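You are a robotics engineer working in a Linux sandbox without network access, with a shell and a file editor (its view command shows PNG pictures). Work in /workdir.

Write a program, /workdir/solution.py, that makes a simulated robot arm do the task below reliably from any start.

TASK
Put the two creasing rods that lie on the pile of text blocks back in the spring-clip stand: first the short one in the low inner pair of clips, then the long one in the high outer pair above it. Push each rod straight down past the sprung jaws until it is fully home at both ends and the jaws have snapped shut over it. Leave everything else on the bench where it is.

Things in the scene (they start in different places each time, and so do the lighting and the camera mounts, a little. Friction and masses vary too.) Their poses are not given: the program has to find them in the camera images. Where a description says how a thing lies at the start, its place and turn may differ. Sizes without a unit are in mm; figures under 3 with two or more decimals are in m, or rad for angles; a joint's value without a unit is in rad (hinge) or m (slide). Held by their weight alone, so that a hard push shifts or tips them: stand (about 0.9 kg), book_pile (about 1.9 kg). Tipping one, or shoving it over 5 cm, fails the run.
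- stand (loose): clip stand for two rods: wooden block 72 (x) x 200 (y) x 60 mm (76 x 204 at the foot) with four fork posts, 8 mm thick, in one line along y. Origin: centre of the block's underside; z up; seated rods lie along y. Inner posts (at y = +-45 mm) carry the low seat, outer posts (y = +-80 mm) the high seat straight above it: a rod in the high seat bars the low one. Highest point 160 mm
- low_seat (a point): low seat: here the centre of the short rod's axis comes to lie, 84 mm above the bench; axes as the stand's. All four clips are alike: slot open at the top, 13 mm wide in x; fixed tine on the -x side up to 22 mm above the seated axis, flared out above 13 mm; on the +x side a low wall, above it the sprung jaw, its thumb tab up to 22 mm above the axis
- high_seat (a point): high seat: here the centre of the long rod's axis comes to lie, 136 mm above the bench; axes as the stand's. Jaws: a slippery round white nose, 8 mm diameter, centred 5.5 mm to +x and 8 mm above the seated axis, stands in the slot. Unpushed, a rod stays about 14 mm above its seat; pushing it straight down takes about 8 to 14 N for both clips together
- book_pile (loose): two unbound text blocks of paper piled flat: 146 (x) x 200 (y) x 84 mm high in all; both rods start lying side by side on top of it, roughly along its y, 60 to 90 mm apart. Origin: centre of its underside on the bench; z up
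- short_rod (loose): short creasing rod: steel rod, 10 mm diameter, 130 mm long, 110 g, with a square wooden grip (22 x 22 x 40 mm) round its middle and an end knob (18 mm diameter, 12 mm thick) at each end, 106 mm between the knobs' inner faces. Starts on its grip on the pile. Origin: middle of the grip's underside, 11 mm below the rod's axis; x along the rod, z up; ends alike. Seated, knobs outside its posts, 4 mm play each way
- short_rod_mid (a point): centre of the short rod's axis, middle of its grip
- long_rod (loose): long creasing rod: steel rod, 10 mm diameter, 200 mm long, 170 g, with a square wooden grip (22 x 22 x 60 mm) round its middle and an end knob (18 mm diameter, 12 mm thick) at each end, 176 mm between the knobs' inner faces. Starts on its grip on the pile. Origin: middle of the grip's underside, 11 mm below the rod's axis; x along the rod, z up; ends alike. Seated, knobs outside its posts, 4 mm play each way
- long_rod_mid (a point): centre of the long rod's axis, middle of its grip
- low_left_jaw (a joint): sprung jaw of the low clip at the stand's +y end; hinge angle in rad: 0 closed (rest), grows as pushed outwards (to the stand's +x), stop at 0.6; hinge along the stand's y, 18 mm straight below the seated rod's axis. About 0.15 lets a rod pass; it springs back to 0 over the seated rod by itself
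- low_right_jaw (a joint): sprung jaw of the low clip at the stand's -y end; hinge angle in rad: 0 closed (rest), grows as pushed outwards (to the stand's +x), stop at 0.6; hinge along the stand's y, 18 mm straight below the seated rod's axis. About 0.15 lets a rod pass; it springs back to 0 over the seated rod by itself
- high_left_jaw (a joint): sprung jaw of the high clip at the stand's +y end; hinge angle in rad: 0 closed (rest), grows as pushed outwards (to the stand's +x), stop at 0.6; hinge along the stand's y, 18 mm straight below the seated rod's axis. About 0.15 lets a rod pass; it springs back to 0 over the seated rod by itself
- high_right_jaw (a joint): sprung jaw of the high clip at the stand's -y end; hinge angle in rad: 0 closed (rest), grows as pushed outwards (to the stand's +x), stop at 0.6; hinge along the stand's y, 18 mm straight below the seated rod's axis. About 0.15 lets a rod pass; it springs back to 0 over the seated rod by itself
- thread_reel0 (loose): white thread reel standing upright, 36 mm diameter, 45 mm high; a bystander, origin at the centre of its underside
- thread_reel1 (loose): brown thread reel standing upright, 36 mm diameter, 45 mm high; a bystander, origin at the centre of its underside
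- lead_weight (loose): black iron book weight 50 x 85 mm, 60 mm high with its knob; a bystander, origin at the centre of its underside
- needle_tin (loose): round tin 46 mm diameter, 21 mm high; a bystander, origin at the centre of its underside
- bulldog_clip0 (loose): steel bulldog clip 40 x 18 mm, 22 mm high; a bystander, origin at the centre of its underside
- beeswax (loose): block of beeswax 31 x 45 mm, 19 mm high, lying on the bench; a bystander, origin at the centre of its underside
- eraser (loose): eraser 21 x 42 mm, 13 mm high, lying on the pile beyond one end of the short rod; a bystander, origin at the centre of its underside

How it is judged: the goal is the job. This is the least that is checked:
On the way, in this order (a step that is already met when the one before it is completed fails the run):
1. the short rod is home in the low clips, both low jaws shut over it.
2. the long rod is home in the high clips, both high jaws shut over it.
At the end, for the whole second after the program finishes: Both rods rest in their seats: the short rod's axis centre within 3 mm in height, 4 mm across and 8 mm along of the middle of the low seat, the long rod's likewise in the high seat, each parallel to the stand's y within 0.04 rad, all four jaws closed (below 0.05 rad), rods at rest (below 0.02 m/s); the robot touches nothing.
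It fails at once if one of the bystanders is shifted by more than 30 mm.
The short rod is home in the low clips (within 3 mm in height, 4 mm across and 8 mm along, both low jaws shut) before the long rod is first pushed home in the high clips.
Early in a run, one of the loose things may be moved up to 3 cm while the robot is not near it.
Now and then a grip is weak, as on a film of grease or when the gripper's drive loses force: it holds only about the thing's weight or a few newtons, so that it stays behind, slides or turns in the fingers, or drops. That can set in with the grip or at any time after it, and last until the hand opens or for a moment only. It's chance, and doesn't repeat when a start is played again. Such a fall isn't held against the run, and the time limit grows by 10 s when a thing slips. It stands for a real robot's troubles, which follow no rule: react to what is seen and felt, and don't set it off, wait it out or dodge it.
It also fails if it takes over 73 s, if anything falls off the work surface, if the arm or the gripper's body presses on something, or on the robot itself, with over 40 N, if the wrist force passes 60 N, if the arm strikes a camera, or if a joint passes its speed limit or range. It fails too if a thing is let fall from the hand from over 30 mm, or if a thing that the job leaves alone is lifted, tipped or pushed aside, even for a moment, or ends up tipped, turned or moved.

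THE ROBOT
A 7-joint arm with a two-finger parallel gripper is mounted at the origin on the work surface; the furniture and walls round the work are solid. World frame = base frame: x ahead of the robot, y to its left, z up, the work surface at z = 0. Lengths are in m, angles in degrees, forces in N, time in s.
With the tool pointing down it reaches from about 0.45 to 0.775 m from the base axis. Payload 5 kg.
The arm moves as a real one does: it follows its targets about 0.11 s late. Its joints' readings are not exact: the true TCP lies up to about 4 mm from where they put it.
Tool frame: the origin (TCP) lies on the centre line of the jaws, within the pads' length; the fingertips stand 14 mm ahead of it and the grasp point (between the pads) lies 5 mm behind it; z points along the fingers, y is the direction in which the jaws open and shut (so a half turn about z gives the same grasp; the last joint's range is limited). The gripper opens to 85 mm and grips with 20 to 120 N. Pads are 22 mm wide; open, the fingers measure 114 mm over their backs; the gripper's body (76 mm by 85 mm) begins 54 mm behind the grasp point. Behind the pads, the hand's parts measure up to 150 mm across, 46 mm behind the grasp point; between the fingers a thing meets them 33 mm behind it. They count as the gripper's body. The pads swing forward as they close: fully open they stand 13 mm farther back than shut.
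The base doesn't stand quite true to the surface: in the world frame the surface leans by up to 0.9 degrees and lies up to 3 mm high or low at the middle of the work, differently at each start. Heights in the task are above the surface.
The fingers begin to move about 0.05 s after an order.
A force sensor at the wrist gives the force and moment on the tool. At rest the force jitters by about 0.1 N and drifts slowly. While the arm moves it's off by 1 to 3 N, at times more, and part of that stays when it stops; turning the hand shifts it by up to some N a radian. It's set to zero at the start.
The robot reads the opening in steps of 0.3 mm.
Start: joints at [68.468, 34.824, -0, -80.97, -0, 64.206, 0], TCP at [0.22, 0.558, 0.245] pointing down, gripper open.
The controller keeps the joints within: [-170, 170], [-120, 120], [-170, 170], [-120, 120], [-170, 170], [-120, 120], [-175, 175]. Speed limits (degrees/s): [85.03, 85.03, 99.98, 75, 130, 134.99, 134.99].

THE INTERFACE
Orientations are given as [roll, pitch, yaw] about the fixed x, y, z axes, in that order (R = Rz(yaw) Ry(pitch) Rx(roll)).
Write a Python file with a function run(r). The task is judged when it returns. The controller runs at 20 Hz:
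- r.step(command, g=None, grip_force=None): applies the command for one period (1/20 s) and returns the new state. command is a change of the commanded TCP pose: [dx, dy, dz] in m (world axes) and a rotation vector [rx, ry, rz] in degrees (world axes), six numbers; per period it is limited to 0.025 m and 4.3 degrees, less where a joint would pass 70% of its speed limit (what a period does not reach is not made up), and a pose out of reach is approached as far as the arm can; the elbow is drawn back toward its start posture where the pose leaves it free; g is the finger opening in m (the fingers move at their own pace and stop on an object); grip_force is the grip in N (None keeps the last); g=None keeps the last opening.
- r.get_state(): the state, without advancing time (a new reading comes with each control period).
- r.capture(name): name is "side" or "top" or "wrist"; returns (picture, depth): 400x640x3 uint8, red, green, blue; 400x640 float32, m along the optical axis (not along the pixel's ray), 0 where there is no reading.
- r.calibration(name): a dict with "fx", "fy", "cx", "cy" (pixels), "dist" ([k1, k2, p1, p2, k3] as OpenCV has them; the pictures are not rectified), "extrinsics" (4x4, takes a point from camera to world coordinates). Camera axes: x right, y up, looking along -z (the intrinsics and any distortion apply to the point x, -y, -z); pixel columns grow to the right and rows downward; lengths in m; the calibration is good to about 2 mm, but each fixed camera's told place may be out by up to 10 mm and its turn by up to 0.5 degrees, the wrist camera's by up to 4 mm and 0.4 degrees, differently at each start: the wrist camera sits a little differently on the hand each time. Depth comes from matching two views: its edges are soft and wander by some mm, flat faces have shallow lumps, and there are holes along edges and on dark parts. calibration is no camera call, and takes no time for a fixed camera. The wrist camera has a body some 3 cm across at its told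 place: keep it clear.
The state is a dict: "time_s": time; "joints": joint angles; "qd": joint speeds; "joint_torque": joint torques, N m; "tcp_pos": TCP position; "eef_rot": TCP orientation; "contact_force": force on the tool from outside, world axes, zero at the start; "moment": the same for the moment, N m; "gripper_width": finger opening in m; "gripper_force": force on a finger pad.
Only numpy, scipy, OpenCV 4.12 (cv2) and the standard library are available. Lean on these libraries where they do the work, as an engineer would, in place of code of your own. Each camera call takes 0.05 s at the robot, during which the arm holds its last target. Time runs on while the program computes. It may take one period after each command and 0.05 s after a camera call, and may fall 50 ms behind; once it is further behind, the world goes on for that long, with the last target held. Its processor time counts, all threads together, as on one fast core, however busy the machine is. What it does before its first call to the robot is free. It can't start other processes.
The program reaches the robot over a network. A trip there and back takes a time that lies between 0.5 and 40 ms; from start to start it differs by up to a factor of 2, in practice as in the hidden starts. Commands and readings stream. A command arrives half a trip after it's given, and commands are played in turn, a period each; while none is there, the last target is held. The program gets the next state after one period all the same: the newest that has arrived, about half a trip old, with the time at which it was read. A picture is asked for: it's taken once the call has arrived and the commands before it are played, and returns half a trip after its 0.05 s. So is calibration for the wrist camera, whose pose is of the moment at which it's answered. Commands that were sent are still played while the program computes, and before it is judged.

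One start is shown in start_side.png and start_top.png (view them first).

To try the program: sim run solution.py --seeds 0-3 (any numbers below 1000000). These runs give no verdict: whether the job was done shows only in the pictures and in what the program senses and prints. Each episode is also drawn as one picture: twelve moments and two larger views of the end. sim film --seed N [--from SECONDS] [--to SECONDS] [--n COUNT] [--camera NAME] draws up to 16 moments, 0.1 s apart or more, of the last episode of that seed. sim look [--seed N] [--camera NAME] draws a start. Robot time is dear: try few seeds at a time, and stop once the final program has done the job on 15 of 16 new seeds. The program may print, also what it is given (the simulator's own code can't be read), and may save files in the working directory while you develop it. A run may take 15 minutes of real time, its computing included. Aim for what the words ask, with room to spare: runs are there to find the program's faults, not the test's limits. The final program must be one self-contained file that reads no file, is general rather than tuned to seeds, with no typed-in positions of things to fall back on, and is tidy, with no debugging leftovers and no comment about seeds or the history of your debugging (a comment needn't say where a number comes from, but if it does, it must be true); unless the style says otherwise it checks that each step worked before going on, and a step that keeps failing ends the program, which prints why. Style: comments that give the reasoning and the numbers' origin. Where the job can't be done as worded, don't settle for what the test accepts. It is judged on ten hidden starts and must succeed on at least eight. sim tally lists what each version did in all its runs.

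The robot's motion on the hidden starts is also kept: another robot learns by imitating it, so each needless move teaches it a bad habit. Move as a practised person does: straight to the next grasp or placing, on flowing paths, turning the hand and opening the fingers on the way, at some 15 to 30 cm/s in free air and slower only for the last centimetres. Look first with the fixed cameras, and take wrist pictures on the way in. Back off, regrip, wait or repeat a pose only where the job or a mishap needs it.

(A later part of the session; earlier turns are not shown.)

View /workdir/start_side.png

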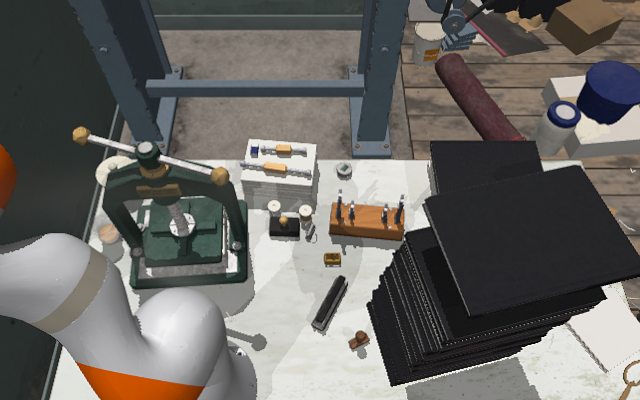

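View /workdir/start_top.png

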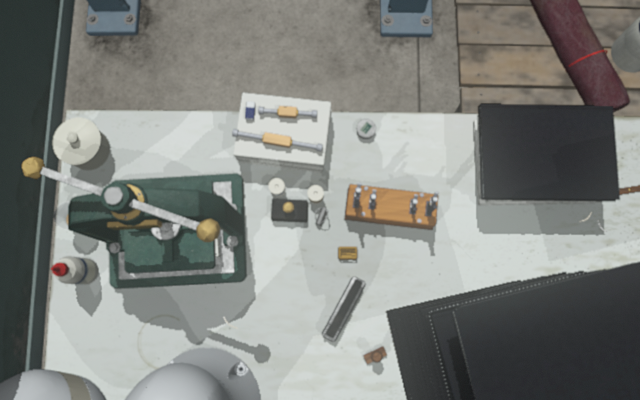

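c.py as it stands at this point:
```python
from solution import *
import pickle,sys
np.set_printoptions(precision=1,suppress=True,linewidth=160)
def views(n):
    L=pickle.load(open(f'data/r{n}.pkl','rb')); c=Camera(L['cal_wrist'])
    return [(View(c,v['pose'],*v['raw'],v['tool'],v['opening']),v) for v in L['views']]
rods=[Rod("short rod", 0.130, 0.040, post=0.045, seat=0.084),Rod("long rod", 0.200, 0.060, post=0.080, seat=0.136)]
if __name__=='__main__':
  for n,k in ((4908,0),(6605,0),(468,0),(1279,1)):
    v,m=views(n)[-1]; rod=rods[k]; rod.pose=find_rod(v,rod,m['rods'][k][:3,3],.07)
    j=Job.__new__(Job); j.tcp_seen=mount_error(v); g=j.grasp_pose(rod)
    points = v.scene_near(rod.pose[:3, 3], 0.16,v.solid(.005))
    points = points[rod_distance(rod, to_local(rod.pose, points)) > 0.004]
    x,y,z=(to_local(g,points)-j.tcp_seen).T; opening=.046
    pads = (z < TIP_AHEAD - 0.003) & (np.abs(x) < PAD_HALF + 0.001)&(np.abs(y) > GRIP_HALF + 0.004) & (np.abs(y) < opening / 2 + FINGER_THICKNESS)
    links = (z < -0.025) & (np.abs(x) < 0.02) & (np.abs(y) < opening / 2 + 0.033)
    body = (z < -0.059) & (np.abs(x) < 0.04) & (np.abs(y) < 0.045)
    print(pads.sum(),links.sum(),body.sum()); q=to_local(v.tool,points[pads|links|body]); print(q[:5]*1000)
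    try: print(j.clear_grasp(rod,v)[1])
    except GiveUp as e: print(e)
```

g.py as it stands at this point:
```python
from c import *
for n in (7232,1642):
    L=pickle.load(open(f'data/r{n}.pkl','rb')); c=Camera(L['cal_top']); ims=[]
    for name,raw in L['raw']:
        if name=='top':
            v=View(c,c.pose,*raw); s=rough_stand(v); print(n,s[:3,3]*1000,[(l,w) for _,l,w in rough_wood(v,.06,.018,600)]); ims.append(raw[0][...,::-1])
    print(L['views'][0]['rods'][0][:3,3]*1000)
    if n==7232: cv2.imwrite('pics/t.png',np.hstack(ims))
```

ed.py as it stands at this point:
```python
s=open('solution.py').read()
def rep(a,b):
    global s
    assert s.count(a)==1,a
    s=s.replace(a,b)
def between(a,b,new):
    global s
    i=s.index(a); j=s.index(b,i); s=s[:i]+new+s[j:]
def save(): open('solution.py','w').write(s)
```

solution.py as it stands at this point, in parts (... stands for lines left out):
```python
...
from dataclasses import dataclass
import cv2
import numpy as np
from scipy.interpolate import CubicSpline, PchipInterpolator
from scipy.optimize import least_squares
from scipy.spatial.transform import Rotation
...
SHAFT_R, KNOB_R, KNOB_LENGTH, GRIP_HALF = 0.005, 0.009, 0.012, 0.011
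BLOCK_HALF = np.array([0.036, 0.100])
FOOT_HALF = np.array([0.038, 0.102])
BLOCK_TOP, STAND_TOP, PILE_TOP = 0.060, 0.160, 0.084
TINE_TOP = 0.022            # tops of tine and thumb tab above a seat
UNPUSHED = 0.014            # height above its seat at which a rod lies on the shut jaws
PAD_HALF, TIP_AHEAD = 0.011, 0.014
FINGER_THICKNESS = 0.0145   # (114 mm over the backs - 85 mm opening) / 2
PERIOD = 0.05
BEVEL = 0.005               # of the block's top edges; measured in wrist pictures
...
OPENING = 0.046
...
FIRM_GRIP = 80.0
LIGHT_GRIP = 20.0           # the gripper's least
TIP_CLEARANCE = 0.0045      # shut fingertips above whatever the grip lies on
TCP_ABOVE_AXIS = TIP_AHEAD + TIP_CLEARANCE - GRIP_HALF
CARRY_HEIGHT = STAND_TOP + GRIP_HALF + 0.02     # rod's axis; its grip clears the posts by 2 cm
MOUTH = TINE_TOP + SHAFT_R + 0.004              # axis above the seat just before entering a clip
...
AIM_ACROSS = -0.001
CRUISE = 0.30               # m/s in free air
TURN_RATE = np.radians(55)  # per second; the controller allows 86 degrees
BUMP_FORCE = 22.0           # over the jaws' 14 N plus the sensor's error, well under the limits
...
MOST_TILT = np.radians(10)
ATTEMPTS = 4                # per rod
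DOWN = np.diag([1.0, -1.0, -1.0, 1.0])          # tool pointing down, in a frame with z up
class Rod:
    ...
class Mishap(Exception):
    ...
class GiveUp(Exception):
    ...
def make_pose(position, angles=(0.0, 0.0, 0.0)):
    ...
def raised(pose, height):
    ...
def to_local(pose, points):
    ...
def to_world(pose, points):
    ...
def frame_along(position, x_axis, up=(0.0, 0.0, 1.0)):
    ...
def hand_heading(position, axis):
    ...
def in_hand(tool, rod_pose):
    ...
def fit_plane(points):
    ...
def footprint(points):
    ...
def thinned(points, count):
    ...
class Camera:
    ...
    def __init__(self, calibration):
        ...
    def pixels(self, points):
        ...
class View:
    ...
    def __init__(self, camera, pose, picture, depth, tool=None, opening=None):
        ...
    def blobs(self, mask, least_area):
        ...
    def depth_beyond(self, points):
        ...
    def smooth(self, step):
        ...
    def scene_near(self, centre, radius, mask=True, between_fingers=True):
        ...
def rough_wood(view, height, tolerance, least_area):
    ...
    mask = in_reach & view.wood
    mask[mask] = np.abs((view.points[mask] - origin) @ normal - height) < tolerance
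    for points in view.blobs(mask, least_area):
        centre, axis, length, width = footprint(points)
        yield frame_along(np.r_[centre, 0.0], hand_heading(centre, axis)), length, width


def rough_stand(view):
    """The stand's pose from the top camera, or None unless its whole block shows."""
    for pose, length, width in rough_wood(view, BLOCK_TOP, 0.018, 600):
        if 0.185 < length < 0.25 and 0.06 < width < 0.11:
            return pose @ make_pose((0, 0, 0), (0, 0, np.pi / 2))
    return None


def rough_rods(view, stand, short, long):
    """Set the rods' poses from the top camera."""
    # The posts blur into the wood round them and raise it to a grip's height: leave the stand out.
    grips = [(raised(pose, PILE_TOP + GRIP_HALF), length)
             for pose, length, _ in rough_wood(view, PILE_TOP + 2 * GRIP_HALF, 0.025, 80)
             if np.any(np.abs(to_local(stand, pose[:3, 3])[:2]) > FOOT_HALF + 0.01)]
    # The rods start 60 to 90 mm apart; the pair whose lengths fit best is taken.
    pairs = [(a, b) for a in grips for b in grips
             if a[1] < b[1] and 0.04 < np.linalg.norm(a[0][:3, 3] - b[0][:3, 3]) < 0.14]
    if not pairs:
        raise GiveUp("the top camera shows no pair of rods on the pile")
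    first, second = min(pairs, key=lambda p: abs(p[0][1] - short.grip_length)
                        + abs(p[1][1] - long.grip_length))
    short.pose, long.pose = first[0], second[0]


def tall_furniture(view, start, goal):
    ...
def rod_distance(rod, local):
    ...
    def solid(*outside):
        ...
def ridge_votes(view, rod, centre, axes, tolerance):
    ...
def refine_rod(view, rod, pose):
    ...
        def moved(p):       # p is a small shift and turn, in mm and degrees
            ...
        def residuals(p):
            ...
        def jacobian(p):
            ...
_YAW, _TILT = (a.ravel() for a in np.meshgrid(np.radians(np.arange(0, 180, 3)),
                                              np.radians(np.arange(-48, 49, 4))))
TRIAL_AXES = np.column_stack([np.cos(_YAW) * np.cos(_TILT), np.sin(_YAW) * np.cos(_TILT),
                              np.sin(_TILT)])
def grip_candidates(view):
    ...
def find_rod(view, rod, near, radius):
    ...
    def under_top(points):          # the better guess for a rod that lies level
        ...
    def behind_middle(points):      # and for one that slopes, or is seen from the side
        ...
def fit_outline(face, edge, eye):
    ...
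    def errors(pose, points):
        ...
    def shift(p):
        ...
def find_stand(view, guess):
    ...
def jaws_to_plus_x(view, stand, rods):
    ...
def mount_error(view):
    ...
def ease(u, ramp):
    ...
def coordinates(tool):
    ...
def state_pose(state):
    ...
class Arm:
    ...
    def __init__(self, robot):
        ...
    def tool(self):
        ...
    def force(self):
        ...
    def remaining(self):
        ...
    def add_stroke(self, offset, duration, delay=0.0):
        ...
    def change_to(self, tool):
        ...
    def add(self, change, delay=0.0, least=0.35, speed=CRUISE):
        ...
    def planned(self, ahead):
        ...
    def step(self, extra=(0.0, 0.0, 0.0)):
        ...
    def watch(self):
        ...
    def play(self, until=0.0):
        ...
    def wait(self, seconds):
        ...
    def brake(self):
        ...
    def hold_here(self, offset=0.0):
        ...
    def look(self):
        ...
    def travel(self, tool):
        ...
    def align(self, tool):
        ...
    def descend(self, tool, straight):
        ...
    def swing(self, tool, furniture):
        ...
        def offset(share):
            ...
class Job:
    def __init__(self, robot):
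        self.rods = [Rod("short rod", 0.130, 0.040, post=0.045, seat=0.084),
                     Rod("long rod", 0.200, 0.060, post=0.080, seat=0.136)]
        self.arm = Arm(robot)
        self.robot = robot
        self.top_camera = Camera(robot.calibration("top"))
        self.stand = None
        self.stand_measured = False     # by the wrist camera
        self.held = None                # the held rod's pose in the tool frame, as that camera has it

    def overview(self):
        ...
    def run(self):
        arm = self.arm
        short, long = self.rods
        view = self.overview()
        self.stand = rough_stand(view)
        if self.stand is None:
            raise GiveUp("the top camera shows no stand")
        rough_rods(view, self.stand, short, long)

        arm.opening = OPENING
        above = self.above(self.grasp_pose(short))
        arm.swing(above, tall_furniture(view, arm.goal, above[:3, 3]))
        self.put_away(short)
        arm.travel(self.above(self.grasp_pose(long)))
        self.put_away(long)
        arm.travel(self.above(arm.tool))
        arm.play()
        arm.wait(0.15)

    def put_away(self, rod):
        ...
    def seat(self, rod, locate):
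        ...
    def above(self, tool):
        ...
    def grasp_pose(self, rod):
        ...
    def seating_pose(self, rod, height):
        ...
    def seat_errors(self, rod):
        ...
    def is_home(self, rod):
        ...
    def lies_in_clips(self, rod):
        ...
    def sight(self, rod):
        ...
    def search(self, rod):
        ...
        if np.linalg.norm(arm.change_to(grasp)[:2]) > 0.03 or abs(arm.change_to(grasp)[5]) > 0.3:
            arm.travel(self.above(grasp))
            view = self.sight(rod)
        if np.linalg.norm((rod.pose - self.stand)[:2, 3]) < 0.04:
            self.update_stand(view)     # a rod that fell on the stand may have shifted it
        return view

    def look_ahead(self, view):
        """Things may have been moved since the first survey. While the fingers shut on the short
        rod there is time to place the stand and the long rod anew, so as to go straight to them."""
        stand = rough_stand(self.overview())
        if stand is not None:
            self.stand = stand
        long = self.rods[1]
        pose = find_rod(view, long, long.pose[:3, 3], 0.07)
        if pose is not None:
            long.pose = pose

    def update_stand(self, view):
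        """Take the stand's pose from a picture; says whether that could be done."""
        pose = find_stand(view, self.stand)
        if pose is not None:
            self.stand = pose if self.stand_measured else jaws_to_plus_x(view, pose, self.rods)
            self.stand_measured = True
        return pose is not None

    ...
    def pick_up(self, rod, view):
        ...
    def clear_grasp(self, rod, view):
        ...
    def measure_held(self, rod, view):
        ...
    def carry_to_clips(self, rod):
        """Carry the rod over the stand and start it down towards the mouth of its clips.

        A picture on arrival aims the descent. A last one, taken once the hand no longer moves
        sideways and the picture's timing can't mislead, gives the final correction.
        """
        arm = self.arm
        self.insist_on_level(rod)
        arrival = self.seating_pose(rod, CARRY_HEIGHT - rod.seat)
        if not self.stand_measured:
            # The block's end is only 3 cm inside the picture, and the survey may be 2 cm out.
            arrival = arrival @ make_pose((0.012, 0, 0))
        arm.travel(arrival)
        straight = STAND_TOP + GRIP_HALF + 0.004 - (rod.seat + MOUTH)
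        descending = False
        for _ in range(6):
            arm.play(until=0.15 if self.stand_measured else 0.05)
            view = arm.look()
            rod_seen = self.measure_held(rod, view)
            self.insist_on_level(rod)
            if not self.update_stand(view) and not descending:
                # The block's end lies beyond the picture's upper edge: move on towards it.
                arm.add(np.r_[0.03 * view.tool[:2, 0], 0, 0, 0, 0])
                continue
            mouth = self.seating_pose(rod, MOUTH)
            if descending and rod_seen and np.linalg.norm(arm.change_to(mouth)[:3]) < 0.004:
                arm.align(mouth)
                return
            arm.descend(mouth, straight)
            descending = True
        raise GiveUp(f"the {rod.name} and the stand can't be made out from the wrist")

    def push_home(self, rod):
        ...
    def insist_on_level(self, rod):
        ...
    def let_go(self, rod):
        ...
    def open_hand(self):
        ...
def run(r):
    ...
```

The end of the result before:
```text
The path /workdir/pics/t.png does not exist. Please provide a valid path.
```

```bash
cd /workdir; cat > g.py <<'E'
from c import *
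import glob
for f in sorted(glob.glob('data/r*.pkl')):
    n=f[6:-4]; L=pickle.load(open(f,'rb')); c=Camera(L['cal_top']); ims=[]; S=[]
    for name,raw in L['raw']:
        if name=='top':
            v=View(c,c.pose,*raw); s=rough_stand(v); S.append(None if s is None else (L['views'][-1]['stand']-s)[:2,3]*1000); ims.append(raw[0][...,::-1])
    v,m=views(n)[0]; o=[find_rod(v,rods[k],m['rods'][k][:3,3],.08) for k in (0,1)]
    print(n,'rods',[None if o[k] is None else (o[k]-m['rods'][k])[:2,3]*1000 for k in (0,1)],'stand',S)
    if n=='7232': cv2.imwrite('pics/t.png',np.hstack(ims))
E
python3 g.py
```

View /workdir/pics/t.png

```text
1279 rods [array([-2.1, -0.6]), array([-0.5, -0.7])] stand [array([21.8, -1.4])]
1642 rods [array([ -9.6, -10.2]), array([ -9.7, -10.5])] stand [array([  4.7, -42. ]), array([-13.3, -14.5])]
2 rods [array([-10.8,   1.4]), array([-10.5,   1. ])] stand [array([  5.3, -25.6])]
2045 rods [array([1.9, 5.1]), array([-0.1,  3.5])] stand [array([18.1, -8.3])]
2382 rods [array([12.6, -3.4]), array([11.5, -1.9])] stand [array([31.8,  7.6])]
462 rods [array([9.9, 2.4]), array([9.1, 2.4])] stand [array([23.7, -7.4]), array([8.1, 5.4])]
468 rods [array([ 0.2, -2.4]), array([-1. , -2.6])] stand [array([1.5, 0.3])]
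4908 rods [array([-0.5,  7.1]), array([-0.2,  6.4])] stand [array([22.5, -1.3])]
6605 rods [array([ 7.9, -2.4]), array([ 5.6, -2.2])] stand [array([16. , 14.3])]
7232 rods [array([ 13. , -18.9]), array([ 11. , -18.1])] stand [array([  7.4, -46.8]), None]
7414 rods [array([-8.3, -0.9]), array([-8.2, -1.7])] stand [array([7.3, 7.6])]
7579 rods [array([0.8, 8. ]), array([4.1, 6.6])] stand [array([  2.7, -13.5]), array([3.3, 8.8]), array([ 3.1, 10.6])]
8923 rods [array([-2.8,  6.9]), array([-3.3,  6.7])] stand [array([  9.4, -13.7])]
```

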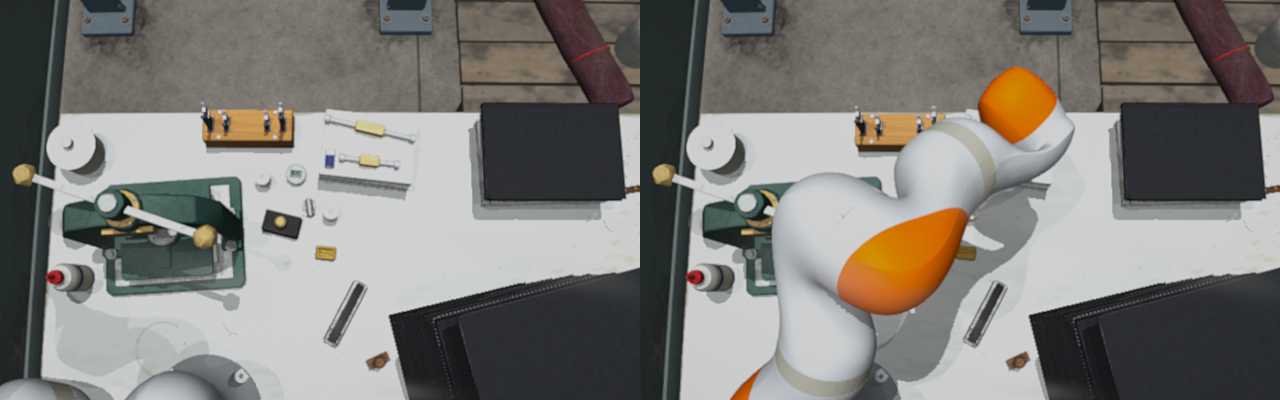

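```bash
cd /workdir; python3 - <<'E'
from ed import *
between("def rough_stand(view):","def rough_rods",'''def rough_stand(view, hand):
    """The stand's pose from the top camera, or None unless over half of its block shows."""
    blocks = [b for b in rough_wood(view, BLOCK_TOP, 0.018, 600)
              if 0.11 < b[1] < 0.25 and 0.06 < b[2] < 0.11]
    if not blocks:
        return None
    pose, length, _ = max(blocks, key=lambda b: b[1])
    # Whatever is missing of its length is hidden by the arm, at the end towards the hand.
    hidden = max(0.0, 2 * BLOCK_HALF[1] - length) * np.sign(to_local(pose, hand)[0])
    return pose @ make_pose((hidden / 2, 0, 0), (0, 0, np.pi / 2))


''')
rep("self.stand = rough_stand(view)","self.stand = rough_stand(view, arm.tool[:3, 3])")
between("    def look_ahead(self, view):","    def update_stand",'''    def look_ahead(self, view):
        """The stand may have been moved since the first survey. While the fingers shut on the
        short rod there is time to place it anew, so as to carry the rod straight there. The long
        rod, seen by both cameras, shows how far the top camera is out."""
        long = self.rods[1]
        pose = find_rod(view, long, long.pose[:3, 3], 0.07)
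        if pose is not None:
            self.top_error += (pose - long.pose)[:3, 3]
            long.pose = pose
        stand = rough_stand(self.overview(), self.arm.tool[:3, 3])
        if stand is not None:
            self.stand = make_pose(self.top_error) @ stand

''')
rep("        self.stand = None\n","        self.top_error = np.zeros(3)    # what must be added to the places it gives\n        self.stand = None\n")
between("        arrival = self.seating_pose","        straight = STAND_TOP","        arm.travel(self.seating_pose(rod, CARRY_HEIGHT - rod.seat))\n")
rep("            arm.play(until=0.15 if self.stand_measured else 0.05)\n","            # The block's end comes into the picture only in the carry's last 2 cm.\n            arm.play(until=0.15 if descending else 0.1)\n")
rep("                arm.add(np.r_[0.03 * view.tool[:2, 0], 0, 0, 0, 0])\n","                arm.add(np.r_[0.03 * view.tool[:2, 0], 0, 0, 0, 0])\n                arm.play()\n")
save()
E
sed -i 's/s=rough_stand(v);/s=rough_stand(v,L["views"][0]["tool"][:3,3]);/' g.py; python3 g.py | grep -e 7232 -e 1642; cat solution.py
```

```text
1642 rods [array([ -9.6, -10.2]), array([ -9.7, -10.5])] stand [array([  4.5, -41.2]), array([-13.3, -14.5])]
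7232 rods [array([ 13. , -18.9]), array([ 11. , -18.1])] stand [array([  7.5, -45.5]), array([ 17.4, -18.7])]
"""Put the two creasing rods back in their spring-clip stand, the short one first.

The top camera gives rough places (its mount may be 10 mm and 0.5 degrees out, some 2 cm on
the bench). Everything finer comes from wrist pictures taken on the way in. The held rod and
the stand are measured in the same picture, so the errors of the camera mount and of the joint
readings shift both alike and drop out of the move that joins them.

Lengths are in m, forces in N, times in s. Poses are 4x4 matrices. A rod's frame has its origin
at the centre of its axis, x along the rod and z up; the stand's frame is the task's.
"""
from dataclasses import dataclass

import cv2
import numpy as np
from scipy.interpolate import CubicSpline, PchipInterpolator
from scipy.optimize import least_squares
from scipy.spatial.transform import Rotation

# ---- Sizes from the task description ----
SHAFT_R, KNOB_R, KNOB_LENGTH, GRIP_HALF = 0.005, 0.009, 0.012, 0.011
BLOCK_HALF = np.array([0.036, 0.100])
FOOT_HALF = np.array([0.038, 0.102])
BLOCK_TOP, STAND_TOP, PILE_TOP = 0.060, 0.160, 0.084
TINE_TOP = 0.022            # tops of tine and thumb tab above a seat
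UNPUSHED = 0.014            # height above its seat at which a rod lies on the shut jaws
PAD_HALF, TIP_AHEAD = 0.011, 0.014
FINGER_THICKNESS = 0.0145   # (114 mm over the backs - 85 mm opening) / 2
PERIOD = 0.05

BEVEL = 0.005               # of the block's top edges; measured in wrist pictures

# ---- Choices ----
# 12 mm to spare on each side of the 22 mm grip, while the fingers' backs (37.5 mm from the
# middle) stay clear of the other rod's grip (49 mm away or more).
OPENING = 0.046
# One clip alone may push back with 7 N at 80 mm. The pads have about 10 mm of lever against
# that 0.56 N m, so they need some tens of newtons of friction each.
FIRM_GRIP = 80.0
LIGHT_GRIP = 20.0           # the gripper's least
TIP_CLEARANCE = 0.0045      # shut fingertips above whatever the grip lies on
TCP_ABOVE_AXIS = TIP_AHEAD + TIP_CLEARANCE - GRIP_HALF
CARRY_HEIGHT = STAND_TOP + GRIP_HALF + 0.02     # rod's axis; its grip clears the posts by 2 cm
MOUTH = TINE_TOP + SHAFT_R + 0.004              # axis above the seat just before entering a clip
# A rod passes the nose lying against the fixed tine, 1.5 mm to -x of the slot's middle.
AIM_ACROSS = -0.001
CRUISE = 0.30               # m/s in free air
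TURN_RATE = np.radians(55)  # per second; the controller allows 86 degrees
BUMP_FORCE = 22.0           # over the jaws' 14 N plus the sensor's error, well under the limits
# Tilting the hand by 10 degrees swings the wrist by 5 cm, and the book press is not much farther.
MOST_TILT = np.radians(10)
ATTEMPTS = 4                # per rod
DOWN = np.diag([1.0, -1.0, -1.0, 1.0])          # tool pointing down, in a frame with z up


@dataclass
class Rod:
    name: str
    length: float
    grip_length: float
    post: float                 # its clips stand at the stand's y = +-post
    seat: float                 # height of its seated axis
    pose: np.ndarray = None     # where it was last seen or felt
    start: np.ndarray = None    # tool pose of its first grasp, on the pile


class Mishap(Exception):
    """A step went wrong in a way that a fresh grasp may mend."""


class GiveUp(Exception):
    """The job can't be carried on safely."""


# ======================================= Geometry =======================================

def make_pose(position, angles=(0.0, 0.0, 0.0)):
    pose = np.eye(4)
    pose[:3, :3] = Rotation.from_euler("xyz", angles).as_matrix()
    pose[:3, 3] = position
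    return pose


def raised(pose, height):
    return make_pose((0.0, 0.0, height)) @ pose


def to_local(pose, points):
    return (points - pose[:3, 3]) @ pose[:3, :3]


def to_world(pose, points):
    return points @ pose[:3, :3].T + pose[:3, 3]


def frame_along(position, x_axis, up=(0.0, 0.0, 1.0)):
    """Pose with the given x axis, and z as near to `up` as that allows."""
    x = x_axis / np.linalg.norm(x_axis)
    y = np.cross(up, x)
    y /= np.linalg.norm(y)
    pose = make_pose(position)
    pose[:3, :3] = np.column_stack([x, y, np.cross(x, y)])
    return pose


def hand_heading(position, axis):
    """Of the two ways along `axis`, the one for the tool's x (the wrist camera's side).

    Pointing down, the last joint stands at azimuth - yaw. Keeping that within 90 degrees of
    +70 is well inside its range, and puts the camera on the side away from the book press.
    """
    yaw = np.arctan2(position[1], position[0]) - np.radians(70)
    return axis if axis[0] * np.cos(yaw) + axis[1] * np.sin(yaw) > 0 else -axis


def in_hand(tool, rod_pose):
    """A rod's pose in the tool frame, with its x towards the camera and its z up the fingers."""
    local = np.linalg.inv(tool) @ rod_pose
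    return frame_along(local[:3, 3], local[:3, 0] * np.sign(local[0, 0]), (0, 0, -1))


def fit_plane(points):
    """(point, upward normal) of the near-level plane that holds most of the points."""
    keep = np.ones(len(points), bool)
    design = np.column_stack([points[:, :2], np.ones(len(points))])
    for _ in range(4):
        coeff = np.linalg.lstsq(design[keep], points[keep, 2], rcond=None)[0]
        error = points[:, 2] - design @ coeff
        keep = np.abs(error) < 2.5 * error[keep].std()
    normal = np.array([-coeff[0], -coeff[1], 1.0])
    return points[keep].mean(axis=0), normal / np.linalg.norm(normal)


def footprint(points):
    """Centre, long direction, length and width of the least rectangle round points, from above."""
    centre, size, angle = cv2.minAreaRect(points[:, :2].astype(np.float32))
    angle = np.radians(angle + (0 if size[0] > size[1] else 90))
    return np.array(centre), np.array([np.cos(angle), np.sin(angle), 0.0]), max(size), min(size)


def thinned(points, count):
    return points[::max(1, len(points) // count)]


# ======================================== Seeing ========================================

class Camera:
    """The lens of a camera: pixels to rays and points to pixels, in the camera's own axes."""

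    def __init__(self, calibration):
        c = calibration
        self.pose = np.asarray(c["extrinsics"], float)
        self.matrix = np.array([[c["fx"], 0, c["cx"]], [0, c["fy"], c["cy"]], [0, 0, 1]])
        self.dist = np.asarray(c["dist"], float)
        flat = cv2.initInverseRectificationMap(self.matrix, self.dist, np.eye(3), np.eye(3),
                                               (640, 400), cv2.CV_32FC1)
        self.rays = np.dstack([flat[0], -flat[1], -np.ones_like(flat[0])])

    def pixels(self, points):
        """Columns and rows. Written out because cv2.projectPoints, which also works out
        Jacobians, is too slow for a search made while the arm moves."""
        k1, k2, p1, p2, k3 = self.dist
        depth = np.maximum(-points[..., 2], 1e-3)
        x, y = points[..., 0] / depth, -points[..., 1] / depth
        r2 = x * x + y * y
        radial = np.where(r2 < 1.5, 1 + r2 * (k1 + r2 * (k2 + r2 * k3)), 1.0)
        xd = x * radial + 2 * p1 * x * y + p2 * (r2 + 2 * x * x)
        yd = y * radial + 2 * p2 * x * y + p1 * (r2 + 2 * y * y)
        return (self.matrix[0, 0] * xd + self.matrix[0, 2],
                self.matrix[1, 1] * yd + self.matrix[1, 2])


class View:
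    """A picture with its depth as world points; for the wrist also the hand's pose and opening."""

    def __init__(self, camera, pose, picture, depth, tool=None, opening=None):
        self.camera, self.pose, self.depth = camera, pose, depth
        self.tool, self.opening = tool, opening
        self.tcp_seen = np.zeros(3)     # where this camera sees the TCP, in the tool frame
        self.valid = depth > 0
        self.points = cv2.transform(camera.rays * depth[..., None], pose[:3])
        self.hsv = cv2.cvtColor(cv2.GaussianBlur(picture, (3, 3), 0.6), cv2.COLOR_RGB2HSV)
        # Shadows change the brightness but hardly the hue or saturation. In OpenCV's units the
        # stand and the grips measure hue 12 to 29 and saturation 60 to 170, the bench under 40.
        # Their ranges overlap, so it is height and shape that tell one from the other.
        self.wood = cv2.inRange(self.hsv, (5, 50, 20), (33, 255, 255)) > 0

    def blobs(self, mask, least_area):
        """World points of each connected patch of a mask."""
        count, labels, stats, _ = cv2.connectedComponentsWithStats(mask.astype(np.uint8))
        for label in range(1, count):
            left, top, width, height, area = stats[label]
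            box = np.s_[top:top + height, left:left + width]
            if area >= least_area:
                points = self.points[box][(labels[box] == label) & self.valid[box]]
                if len(points) >= least_area / 2:
                    yield points.astype(float)

    def depth_beyond(self, points):
        """How far the seen surface lies behind each point; NaN where there is no reading."""
        local = to_local(self.pose, points)
        u, v = (np.rint(c).astype(int) for c in self.camera.pixels(local))
        inside = (u >= 0) & (u < 640) & (v >= 0) & (v < 400)
        seen = self.depth[np.clip(v, 0, 399), np.clip(u, 0, 639)]
        return np.where(inside & (seen > 0), seen + local[..., 2], np.nan)

    def smooth(self, step):
        """Pixels round which the depth, holes aside, varies by less than `step`. The others are
        edges, which part one thing from the next and smear into stray points in mid-air."""
        window = np.ones((3, 3), np.uint8)
        nearest = cv2.erode(np.where(self.valid, self.depth, np.float32(9.0)), window)
        return cv2.dilate(self.depth, window) - nearest < step

    def scene_near(self, centre, radius, mask=True, between_fingers=True):
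        """World points round a place, without the robot's own hand."""
        points = self.points[::2, ::2][(self.valid & mask)[::2, ::2]]
        offset = points - centre.astype(np.float32)
        points = points[np.einsum("ij,ij->i", offset, offset) < radius ** 2].astype(float)
        local = to_local(self.tool, points) - self.tcp_seen
        x, y, z = np.abs(local[:, 0]), np.abs(local[:, 1]), local[:, 2]
        # The hand's room, with 5 mm for the depth's blur; it is broader behind the pads.
        hand = (x < PAD_HALF + 0.005) & (y < self.opening / 2 + 0.02) & (z < TIP_AHEAD + 0.005)
        hand |= (x < 0.045) & (y < 0.08) & (z < -0.012)
        if between_fingers:
            hand &= (y > self.opening / 2 - 0.001) | (z < -0.03)
        return points[~hand]


def rough_wood(view, height, tolerance, least_area):
    """(pose on the bench, length, width) of each patch of wood that the top camera sees at a
    height. Its depth may be a centimetre out, so heights are taken from the bench as it sees it."""
    radius = np.hypot(view.points[..., 0], view.points[..., 1])
    in_reach = view.valid & (radius > 0.3) & (radius < 0.85)
    level = view.points[in_reach & (np.abs(view.points[..., 2]) < 0.03)]
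    origin, normal = fit_plane(thinned(level, 4000).astype(float))
    mask = in_reach & view.wood
    mask[mask] = np.abs((view.points[mask] - origin) @ normal - height) < tolerance
    for points in view.blobs(mask, least_area):
        centre, axis, length, width = footprint(points)
        yield frame_along(np.r_[centre, 0.0], hand_heading(centre, axis)), length, width


def rough_stand(view, hand):
    """The stand's pose from the top camera, or None unless over half of its block shows."""
    blocks = [b for b in rough_wood(view, BLOCK_TOP, 0.018, 600)
              if 0.11 < b[1] < 0.25 and 0.06 < b[2] < 0.11]
    if not blocks:
        return None
    pose, length, _ = max(blocks, key=lambda b: b[1])
    # Whatever is missing of its length is hidden by the arm, at the end towards the hand.
    hidden = max(0.0, 2 * BLOCK_HALF[1] - length) * np.sign(to_local(pose, hand)[0])
    return pose @ make_pose((hidden / 2, 0, 0), (0, 0, np.pi / 2))


def rough_rods(view, stand, short, long):
    """Set the rods' poses from the top camera."""
    # The posts blur into the wood round them and raise it to a grip's height: leave the stand out.
    grips = [(raised(pose, PILE_TOP + GRIP_HALF), length)
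             for pose, length, _ in rough_wood(view, PILE_TOP + 2 * GRIP_HALF, 0.025, 80)
             if np.any(np.abs(to_local(stand, pose[:3, 3])[:2]) > FOOT_HALF + 0.01)]
    # The rods start 60 to 90 mm apart; the pair whose lengths fit best is taken.
    pairs = [(a, b) for a in grips for b in grips
             if a[1] < b[1] and 0.04 < np.linalg.norm(a[0][:3, 3] - b[0][:3, 3]) < 0.14]
    if not pairs:
        raise GiveUp("the top camera shows no pair of rods on the pile")
    first, second = min(pairs, key=lambda p: abs(p[0][1] - short.grip_length)
                        + abs(p[1][1] - long.grip_length))
    short.pose, long.pose = first[0], second[0]


def tall_furniture(view, start, goal):
    """(azimuth, radius, top) of the outermost tall thing that the first swing passes, or None."""
    points = view.points[view.valid & view.smooth(0.03) & (view.points[..., 2] > 0.22)]
    azimuth, radius = np.arctan2(points[:, 1], points[:, 0]), np.hypot(points[:, 0], points[:, 1])
    # The arm itself fills the first 20 degrees of the sweep.
    swept = ((azimuth < np.arctan2(start[1], start[0]) - np.radians(20))
             & (azimuth > np.arctan2(goal[1], goal[0])) & (radius > 0.3) & (radius < 0.8))
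    if swept.sum() < 30:
        return None
    outer = swept & (radius > np.percentile(radius[swept], 98))
    return np.median(azimuth[outer]), np.median(radius[outer]), np.percentile(points[swept, 2], 99)


def rod_distance(rod, local):
    """Signed distance from points in the rod's frame to its surface."""
    def solid(*outside):
        return (np.sqrt(sum(np.maximum(d, 0) ** 2 for d in outside))
                + np.minimum(np.maximum.reduce(outside), 0))

    along, radius = np.abs(local[:, 0]), np.hypot(local[:, 1], local[:, 2])
    knob_middle = (rod.length - KNOB_LENGTH) / 2
    return np.minimum.reduce([
        solid(along - rod.length / 2, radius - SHAFT_R),
        solid(np.abs(along - knob_middle) - KNOB_LENGTH / 2, radius - KNOB_R),
        solid(along - rod.grip_length / 2, *(np.abs(local[:, 1:]).T - GRIP_HALF))])


def ridge_votes(view, rod, centre, axes, tolerance):
    """For each trial axis, the shares of the rod's top line that the depth bears out and denies.

    What is hidden behind something nearer, or outside the picture, counts for neither.
    """
    along = np.linspace(-0.5, 0.5, 44) * (rod.length - 0.004)
    radius = np.select([np.abs(along) < rod.grip_length / 2,
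                        np.abs(along) > rod.length / 2 - KNOB_LENGTH], [GRIP_HALF, KNOB_R], SHAFT_R)
    eye = view.pose[:3, 3] - centre
    facing = eye - (axes @ eye)[:, None] * axes
    facing /= np.linalg.norm(facing, axis=1, keepdims=True)
< truncated lines 310-704 >
...rods = [Rod("short rod", 0.130, 0.040, post=0.045, seat=0.084),
                     Rod("long rod", 0.200, 0.060, post=0.080, seat=0.136)]
        self.arm = Arm(robot)
        self.robot = robot
        self.top_camera = Camera(robot.calibration("top"))
        self.top_error = np.zeros(3)    # what must be added to the places it gives
        self.stand = None
        self.stand_measured = False     # by the wrist camera
        self.held = None                # the held rod's pose in the tool frame, as that camera has it

    def overview(self):
        return View(self.top_camera, self.top_camera.pose, *self.robot.capture("top"))

    def run(self):
        arm = self.arm
        short, long = self.rods
        view = self.overview()
        self.stand = rough_stand(view, arm.tool[:3, 3])
        if self.stand is None:
            raise GiveUp("the top camera shows no stand")
        rough_rods(view, self.stand, short, long)

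        arm.opening = OPENING
        above = self.above(self.grasp_pose(short))
        arm.swing(above, tall_furniture(view, arm.goal, above[:3, 3]))
        self.put_away(short)
        arm.travel(self.above(self.grasp_pose(long)))
        self.put_away(long)
        arm.travel(self.above(arm.tool))
        arm.play()
        arm.wait(0.15)

    def put_away(self, rod):
        """Seat one rod. After a mishap, carry on from wherever the rod now is."""
        for attempt in range(1, ATTEMPTS + 1):
            try:
                self.seat(rod, self.sight if attempt == 1 else self.search)
                print(f"the {rod.name} is home at {self.arm.state['time_s']:.1f} s")
                return
            except Mishap as mishap:
                print(f"{rod.name}, attempt {attempt}, {self.arm.state['time_s']:.1f} s: {mishap}")
                if self.held is not None:
                    rod.pose = self.arm.tool @ self.held
        raise GiveUp(f"the {rod.name} is not home after {ATTEMPTS} attempts")

    def seat(self, rod, locate):
        if not self.arm.holding:
            view = locate(rod)
            if self.is_home(rod):
                return
            self.pick_up(rod, view)
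        if self.lies_in_clips(rod):
            # Level it first, in case one end is home and the other not.
            self.arm.align(self.seating_pose(rod, 0.0))
            self.arm.play()
        else:
            self.carry_to_clips(rod)
        self.push_home(rod)
        self.let_go(rod)

    # ---- Where things are ----

    def above(self, tool):
        """A tool pose raised to the height at which the hand, with a rod, clears everything."""
        return raised(tool, self.stand[2, 3] + CARRY_HEIGHT + TCP_ABOVE_AXIS - tool[2, 3])

    def grasp_pose(self, rod):
        centre = rod.pose[:3, 3]
        axis = hand_heading(centre, rod.pose[:3, 0]).copy()
        slope = np.tan(MOST_TILT) * np.linalg.norm(axis[:2])
        axis[2] = np.clip(axis[2], -slope, slope)
        return (frame_along(centre, axis) @ make_pose((0, 0, TCP_ABOVE_AXIS)) @ DOWN
                @ make_pose(-self.arm.tcp_seen))

    def seating_pose(self, rod, height):
        """Tool pose that puts the held rod `height` above its seat."""
        centre = to_world(self.stand, np.array([AIM_ACROSS, 0.0, rod.seat + height]))
        target = frame_along(centre, hand_heading(centre, self.stand[:3, 1]), self.stand[:3, 2])
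        return target @ np.linalg.inv(self.held)

    def seat_errors(self, rod):
        """Where the rod's axis passes its two clips, from the seat: across, along and up."""
        ends = to_world(rod.pose, np.array([[-rod.post, 0, 0], [rod.post, 0, 0]]))
        ends = to_local(self.stand, ends)
        return ends[np.argsort(ends[:, 1])] - [[0, -rod.post, rod.seat], [0, rod.post, rod.seat]]

    def is_home(self, rod):
        """Within 2.5 mm of the seat the rod is under the noses and leaves them free to shut."""
        return np.all(np.abs(self.seat_errors(rod)) < (0.003, 0.006, 0.0025))

    def lies_in_clips(self, rod):
        """Whether the rod lies in both slots, on the jaws or under them, and only needs a push."""
        across, _, height = self.seat_errors(rod).T
        in_slot = (np.abs(across) < 0.004) & (height > -0.004) & (height < UNPUSHED + 0.004)
        # A jaw holds as hard as the stand weighs, so a rod under one must never be lifted.
        if not in_slot.all() and np.any(in_slot & (height < UNPUSHED - 0.004)):
            raise GiveUp(f"the {rod.name} is caught askew under one jaw")
        return in_slot.all()

    def sight(self, rod):
        """Find the rod on the way in. It may have been moved 3 cm since the survey's 2 cm."""
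        self.arm.play(until=0.3)
        view = self.arm.look()
        pose = find_rod(view, rod, rod.pose[:3, 3], 0.07)
        if pose is None:
            raise Mishap("it is not in sight where it was")
        rod.pose = pose
        return view

    def search(self, rod):
        """Find the rod after a mishap: from where the hand is, and then from ever higher up."""
        arm = self.arm
        self.open_hand()
        place = rod.pose[:3, 3].copy()
        heading = hand_heading(place, self.stand[:3, 1])
        # The fingers hide what lies on the side away from the camera, so the view moves that way.
        lookouts = [None, (0.0, 0.22), (-0.08, 0.30), (0.08, 0.30)]
        for lookout in lookouts:
            if lookout is not None:
                position = np.r_[(place + lookout[0] * heading)[:2], lookout[1]]
                arm.travel(frame_along(position, heading) @ DOWN)
                arm.play()
            view = arm.look()
            pose = find_rod(view, rod, place, 0.35)
            if pose is not None:
                rod.pose = pose
                break
        else:
            raise GiveUp(f"the {rod.name} is nowhere to be seen")
        grasp = self.grasp_pose(rod)
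        if not 0.41 < np.hypot(*grasp[:2, 3]) < 0.77:
            raise GiveUp(f"the {rod.name} lies out of reach")
        if np.linalg.norm(arm.change_to(grasp)[:2]) > 0.03 or abs(arm.change_to(grasp)[5]) > 0.3:
            arm.travel(self.above(grasp))
            view = self.sight(rod)
        if np.linalg.norm((rod.pose - self.stand)[:2, 3]) < 0.04:
            self.update_stand(view)     # a rod that fell on the stand may have shifted it
        return view

    def look_ahead(self, view):
        """The stand may have been moved since the first survey. While the fingers shut on the
        short rod there is time to place it anew, so as to carry the rod straight there. The long
        rod, seen by both cameras, shows how far the top camera is out."""
        long = self.rods[1]
        pose = find_rod(view, long, long.pose[:3, 3], 0.07)
        if pose is not None:
            self.top_error += (pose - long.pose)[:3, 3]
            long.pose = pose
        stand = rough_stand(self.overview(), self.arm.tool[:3, 3])
        if stand is not None:
            self.stand = make_pose(self.top_error) @ stand

    def update_stand(self, view):
        """Take the stand's pose from a picture; says whether that could be done."""
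        pose = find_stand(view, self.stand)
        if pose is not None:
            self.stand = pose if self.stand_measured else jaws_to_plus_x(view, pose, self.rods)
            self.stand_measured = True
        return pose is not None

    # ---- Steps ----

    def pick_up(self, rod, view):
        arm = self.arm
        grasp, arm.opening = self.clear_grasp(rod, view)
        if rod.start is None:
            rod.start = grasp
        arm.descend(grasp, straight=0.03)
        # The fingers take 0.25 s to reach the grip, by when the arm has come to rest.
        arm.play(until=PERIOD)
        arm.opening, arm.grip_force = 0.0, FIRM_GRIP
        if not self.stand_measured:
            arm.step()
            self.look_ahead(view)
        for _ in range(30):
            before = arm.state["gripper_width"]
            arm.step()
            width = arm.state["gripper_width"]
            if width < 0.030 and before - width < 0.0002:
                break
        if abs(width - 2 * GRIP_HALF) > 0.004:
            raise Mishap(f"the fingers shut to {1000 * width:.0f} mm, not on its grip")
        arm.holding = True
        self.held = in_hand(grasp, rod.pose)

    def clear_grasp(self, rod, view):
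        """(tool pose, opening) that keeps the hand off the rod's neighbours. On the pile the
        plain grasp always does; a fallen rod may need narrower fingers or a shift along it."""
        plain = self.grasp_pose(rod)
        points = view.scene_near(rod.pose[:3, 3], 0.16, view.smooth(0.005), between_fingers=False)
        points = points[rod_distance(rod, to_local(rod.pose, points)) > 0.004]
        slack = rod.grip_length / 2 - PAD_HALF
        for opening in (OPENING, 0.032):
            for along in (0.0, slack, -slack):
                grasp = plain @ make_pose((along, 0, 0))
                x, y, z = (to_local(grasp, points) - view.tcp_seen).T
                # Pads up to 25 mm behind the TCP, their links behind that, then the body.
                pads = (z < TIP_AHEAD - 0.003) & (np.abs(x) < PAD_HALF + 0.001)
                pads &= (np.abs(y) > GRIP_HALF + 0.004) & (np.abs(y) < opening / 2 + FINGER_THICKNESS)
                links = (z < -0.025) & (np.abs(x) < 0.02) & (np.abs(y) < opening / 2 + 0.033)
                body = (z < -0.059) & (np.abs(x) < 0.04) & (np.abs(y) < 0.045)
                if np.sum(pads | links | body) < 25:
                    return grasp, opening
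        raise GiveUp(f"the {rod.name} lies where the fingers can't get at it")

    def measure_held(self, rod, view):
        """Update the rod's pose in the hand, which shows any slide or turn since it was gripped."""
        pose = find_rod(view, rod, view.tool[:3, 3], 0.05)
        if pose is not None:
            self.held = in_hand(view.tool, pose)
        return pose is not None

    def carry_to_clips(self, rod):
        """Carry the rod over the stand and start it down towards the mouth of its clips.

        A picture on arrival aims the descent. A last one, taken once the hand no longer moves
        sideways and the picture's timing can't mislead, gives the final correction.
        """
        arm = self.arm
        self.insist_on_level(rod)
        arm.travel(self.seating_pose(rod, CARRY_HEIGHT - rod.seat))
        straight = STAND_TOP + GRIP_HALF + 0.004 - (rod.seat + MOUTH)
        descending = False
        for _ in range(6):
            # The block's end comes into the picture only in the carry's last 2 cm.
            arm.play(until=0.15 if descending else 0.1)
            view = arm.look()
            rod_seen = self.measure_held(rod, view)
            self.insist_on_level(rod)
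            if not self.update_stand(view) and not descending:
                # The block's end lies beyond the picture's upper edge: move on towards it.
                arm.add(np.r_[0.03 * view.tool[:2, 0], 0, 0, 0, 0])
                arm.play()
                continue
            mouth = self.seating_pose(rod, MOUTH)
            if descending and rod_seen and np.linalg.norm(arm.change_to(mouth)[:3]) < 0.004:
                arm.align(mouth)
                return
            arm.descend(mouth, straight)
            descending = True
        raise GiveUp(f"the {rod.name} and the stand can't be made out from the wrist")

    def push_home(self, rod):
        """Push straight down through the jaws until the seats push back, or 2.5 mm past them.

        Within 3 mm of the seats the noses are past and draw the rod down, so a force from below
        can only be the seats. It is taken against its value in free air just before, which holds
        the rod's weight and the sensor's offset. The arm runs on for about 0.1 s after a touch,
        so the last millimetres are made at 6 mm/s, which keeps the force near 15 N.
        """
        arm = self.arm
        home, up = self.seating_pose(rod, 0.0)[:3, 3], self.stand[:3, 2]
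        free_air, touched, past_noses = [arm.force @ up], False, 0.003
        while (commanded := (arm.command[:3] - home) @ up) > -0.0025:
            height = (arm.tool[:3, 3] - home) @ up
            push = arm.force @ up - np.median(free_air[-4:])
            if height < past_noses and push > 5.0:
                arm.hold_here()
                return
            if not touched and push > 4.0:
                # Jaws felt early mean the rod has slid down in the fingers and will land early.
                touched = True
                past_noses += max(0.0, height - UNPUSHED)
            elif not touched and height > UNPUSHED + 0.002:
                free_air.append(arm.force @ up)
            arm.watch()
            speed = np.interp(commanded - past_noses, [-0.002, 0.0, 0.002, 0.02],
                              [0.006, 0.012, 0.028, 0.040])
            under_way = (arm.command - arm.planned(PERIOD))[:3] @ up
            arm.step(-up * max(0.0, speed * PERIOD - under_way))

    def insist_on_level(self, rod):
        """A rod that slopes too much in the hand goes back to its place on the pile for a new
        grasp. The hand stays upright, and the pile turns the rod level in a light grip."""
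        arm = self.arm
        slope = abs(self.held[2, 0])
        if slope < np.sin(MOST_TILT):
            return
        place = rod.start @ make_pose(arm.tcp_seen + (0, 0, TCP_ABOVE_AXIS) - self.held[:3, 3])
        sag = slope * rod.length / 2
        arm.brake()
        arm.travel(raised(self.above(place), sag))
        arm.descend(raised(place, sag + 0.005), straight=0.06)
        arm.play()
        arm.grip_force = LIGHT_GRIP
        arm.add(np.array([0, 0, -sag - 0.004, 0, 0, 0]), speed=0.025)
        arm.play()
        arm.wait(0.1)
        rod.pose = arm.tool @ self.held
        self.open_hand()
        raise Mishap("it turned in the fingers and was laid down for a new grasp")

    def let_go(self, rod):
        """Open the hand and see that the rod is home: a weak grip slides instead of pushing."""
        rod.pose = self.arm.tool @ self.held
        self.open_hand()
        view = self.arm.look()
        pose = find_rod(view, rod, rod.pose[:3, 3], 0.05)
        if pose is None:
            raise Mishap("it can't be seen in the clips")
        rod.pose = pose
        self.update_stand(view)
        if not self.is_home(rod):
            heights = 1000 * self.seat_errors(rod)[:, 2]
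            raise Mishap(f"its ends lie {heights[0]:.0f} and {heights[1]:.0f} mm above their seats")

    def open_hand(self):
        arm = self.arm
        arm.holding, arm.opening, self.held = False, OPENING, None
        for _ in range(20):
            arm.step()
            if arm.state["gripper_width"] > OPENING - 0.008:
                return
        raise GiveUp("the fingers don't open")


def run(r):
    try:
        Job(r).run()
    except (GiveUp, Mishap) as reason:
        print(f"stopped: {reason}")
```

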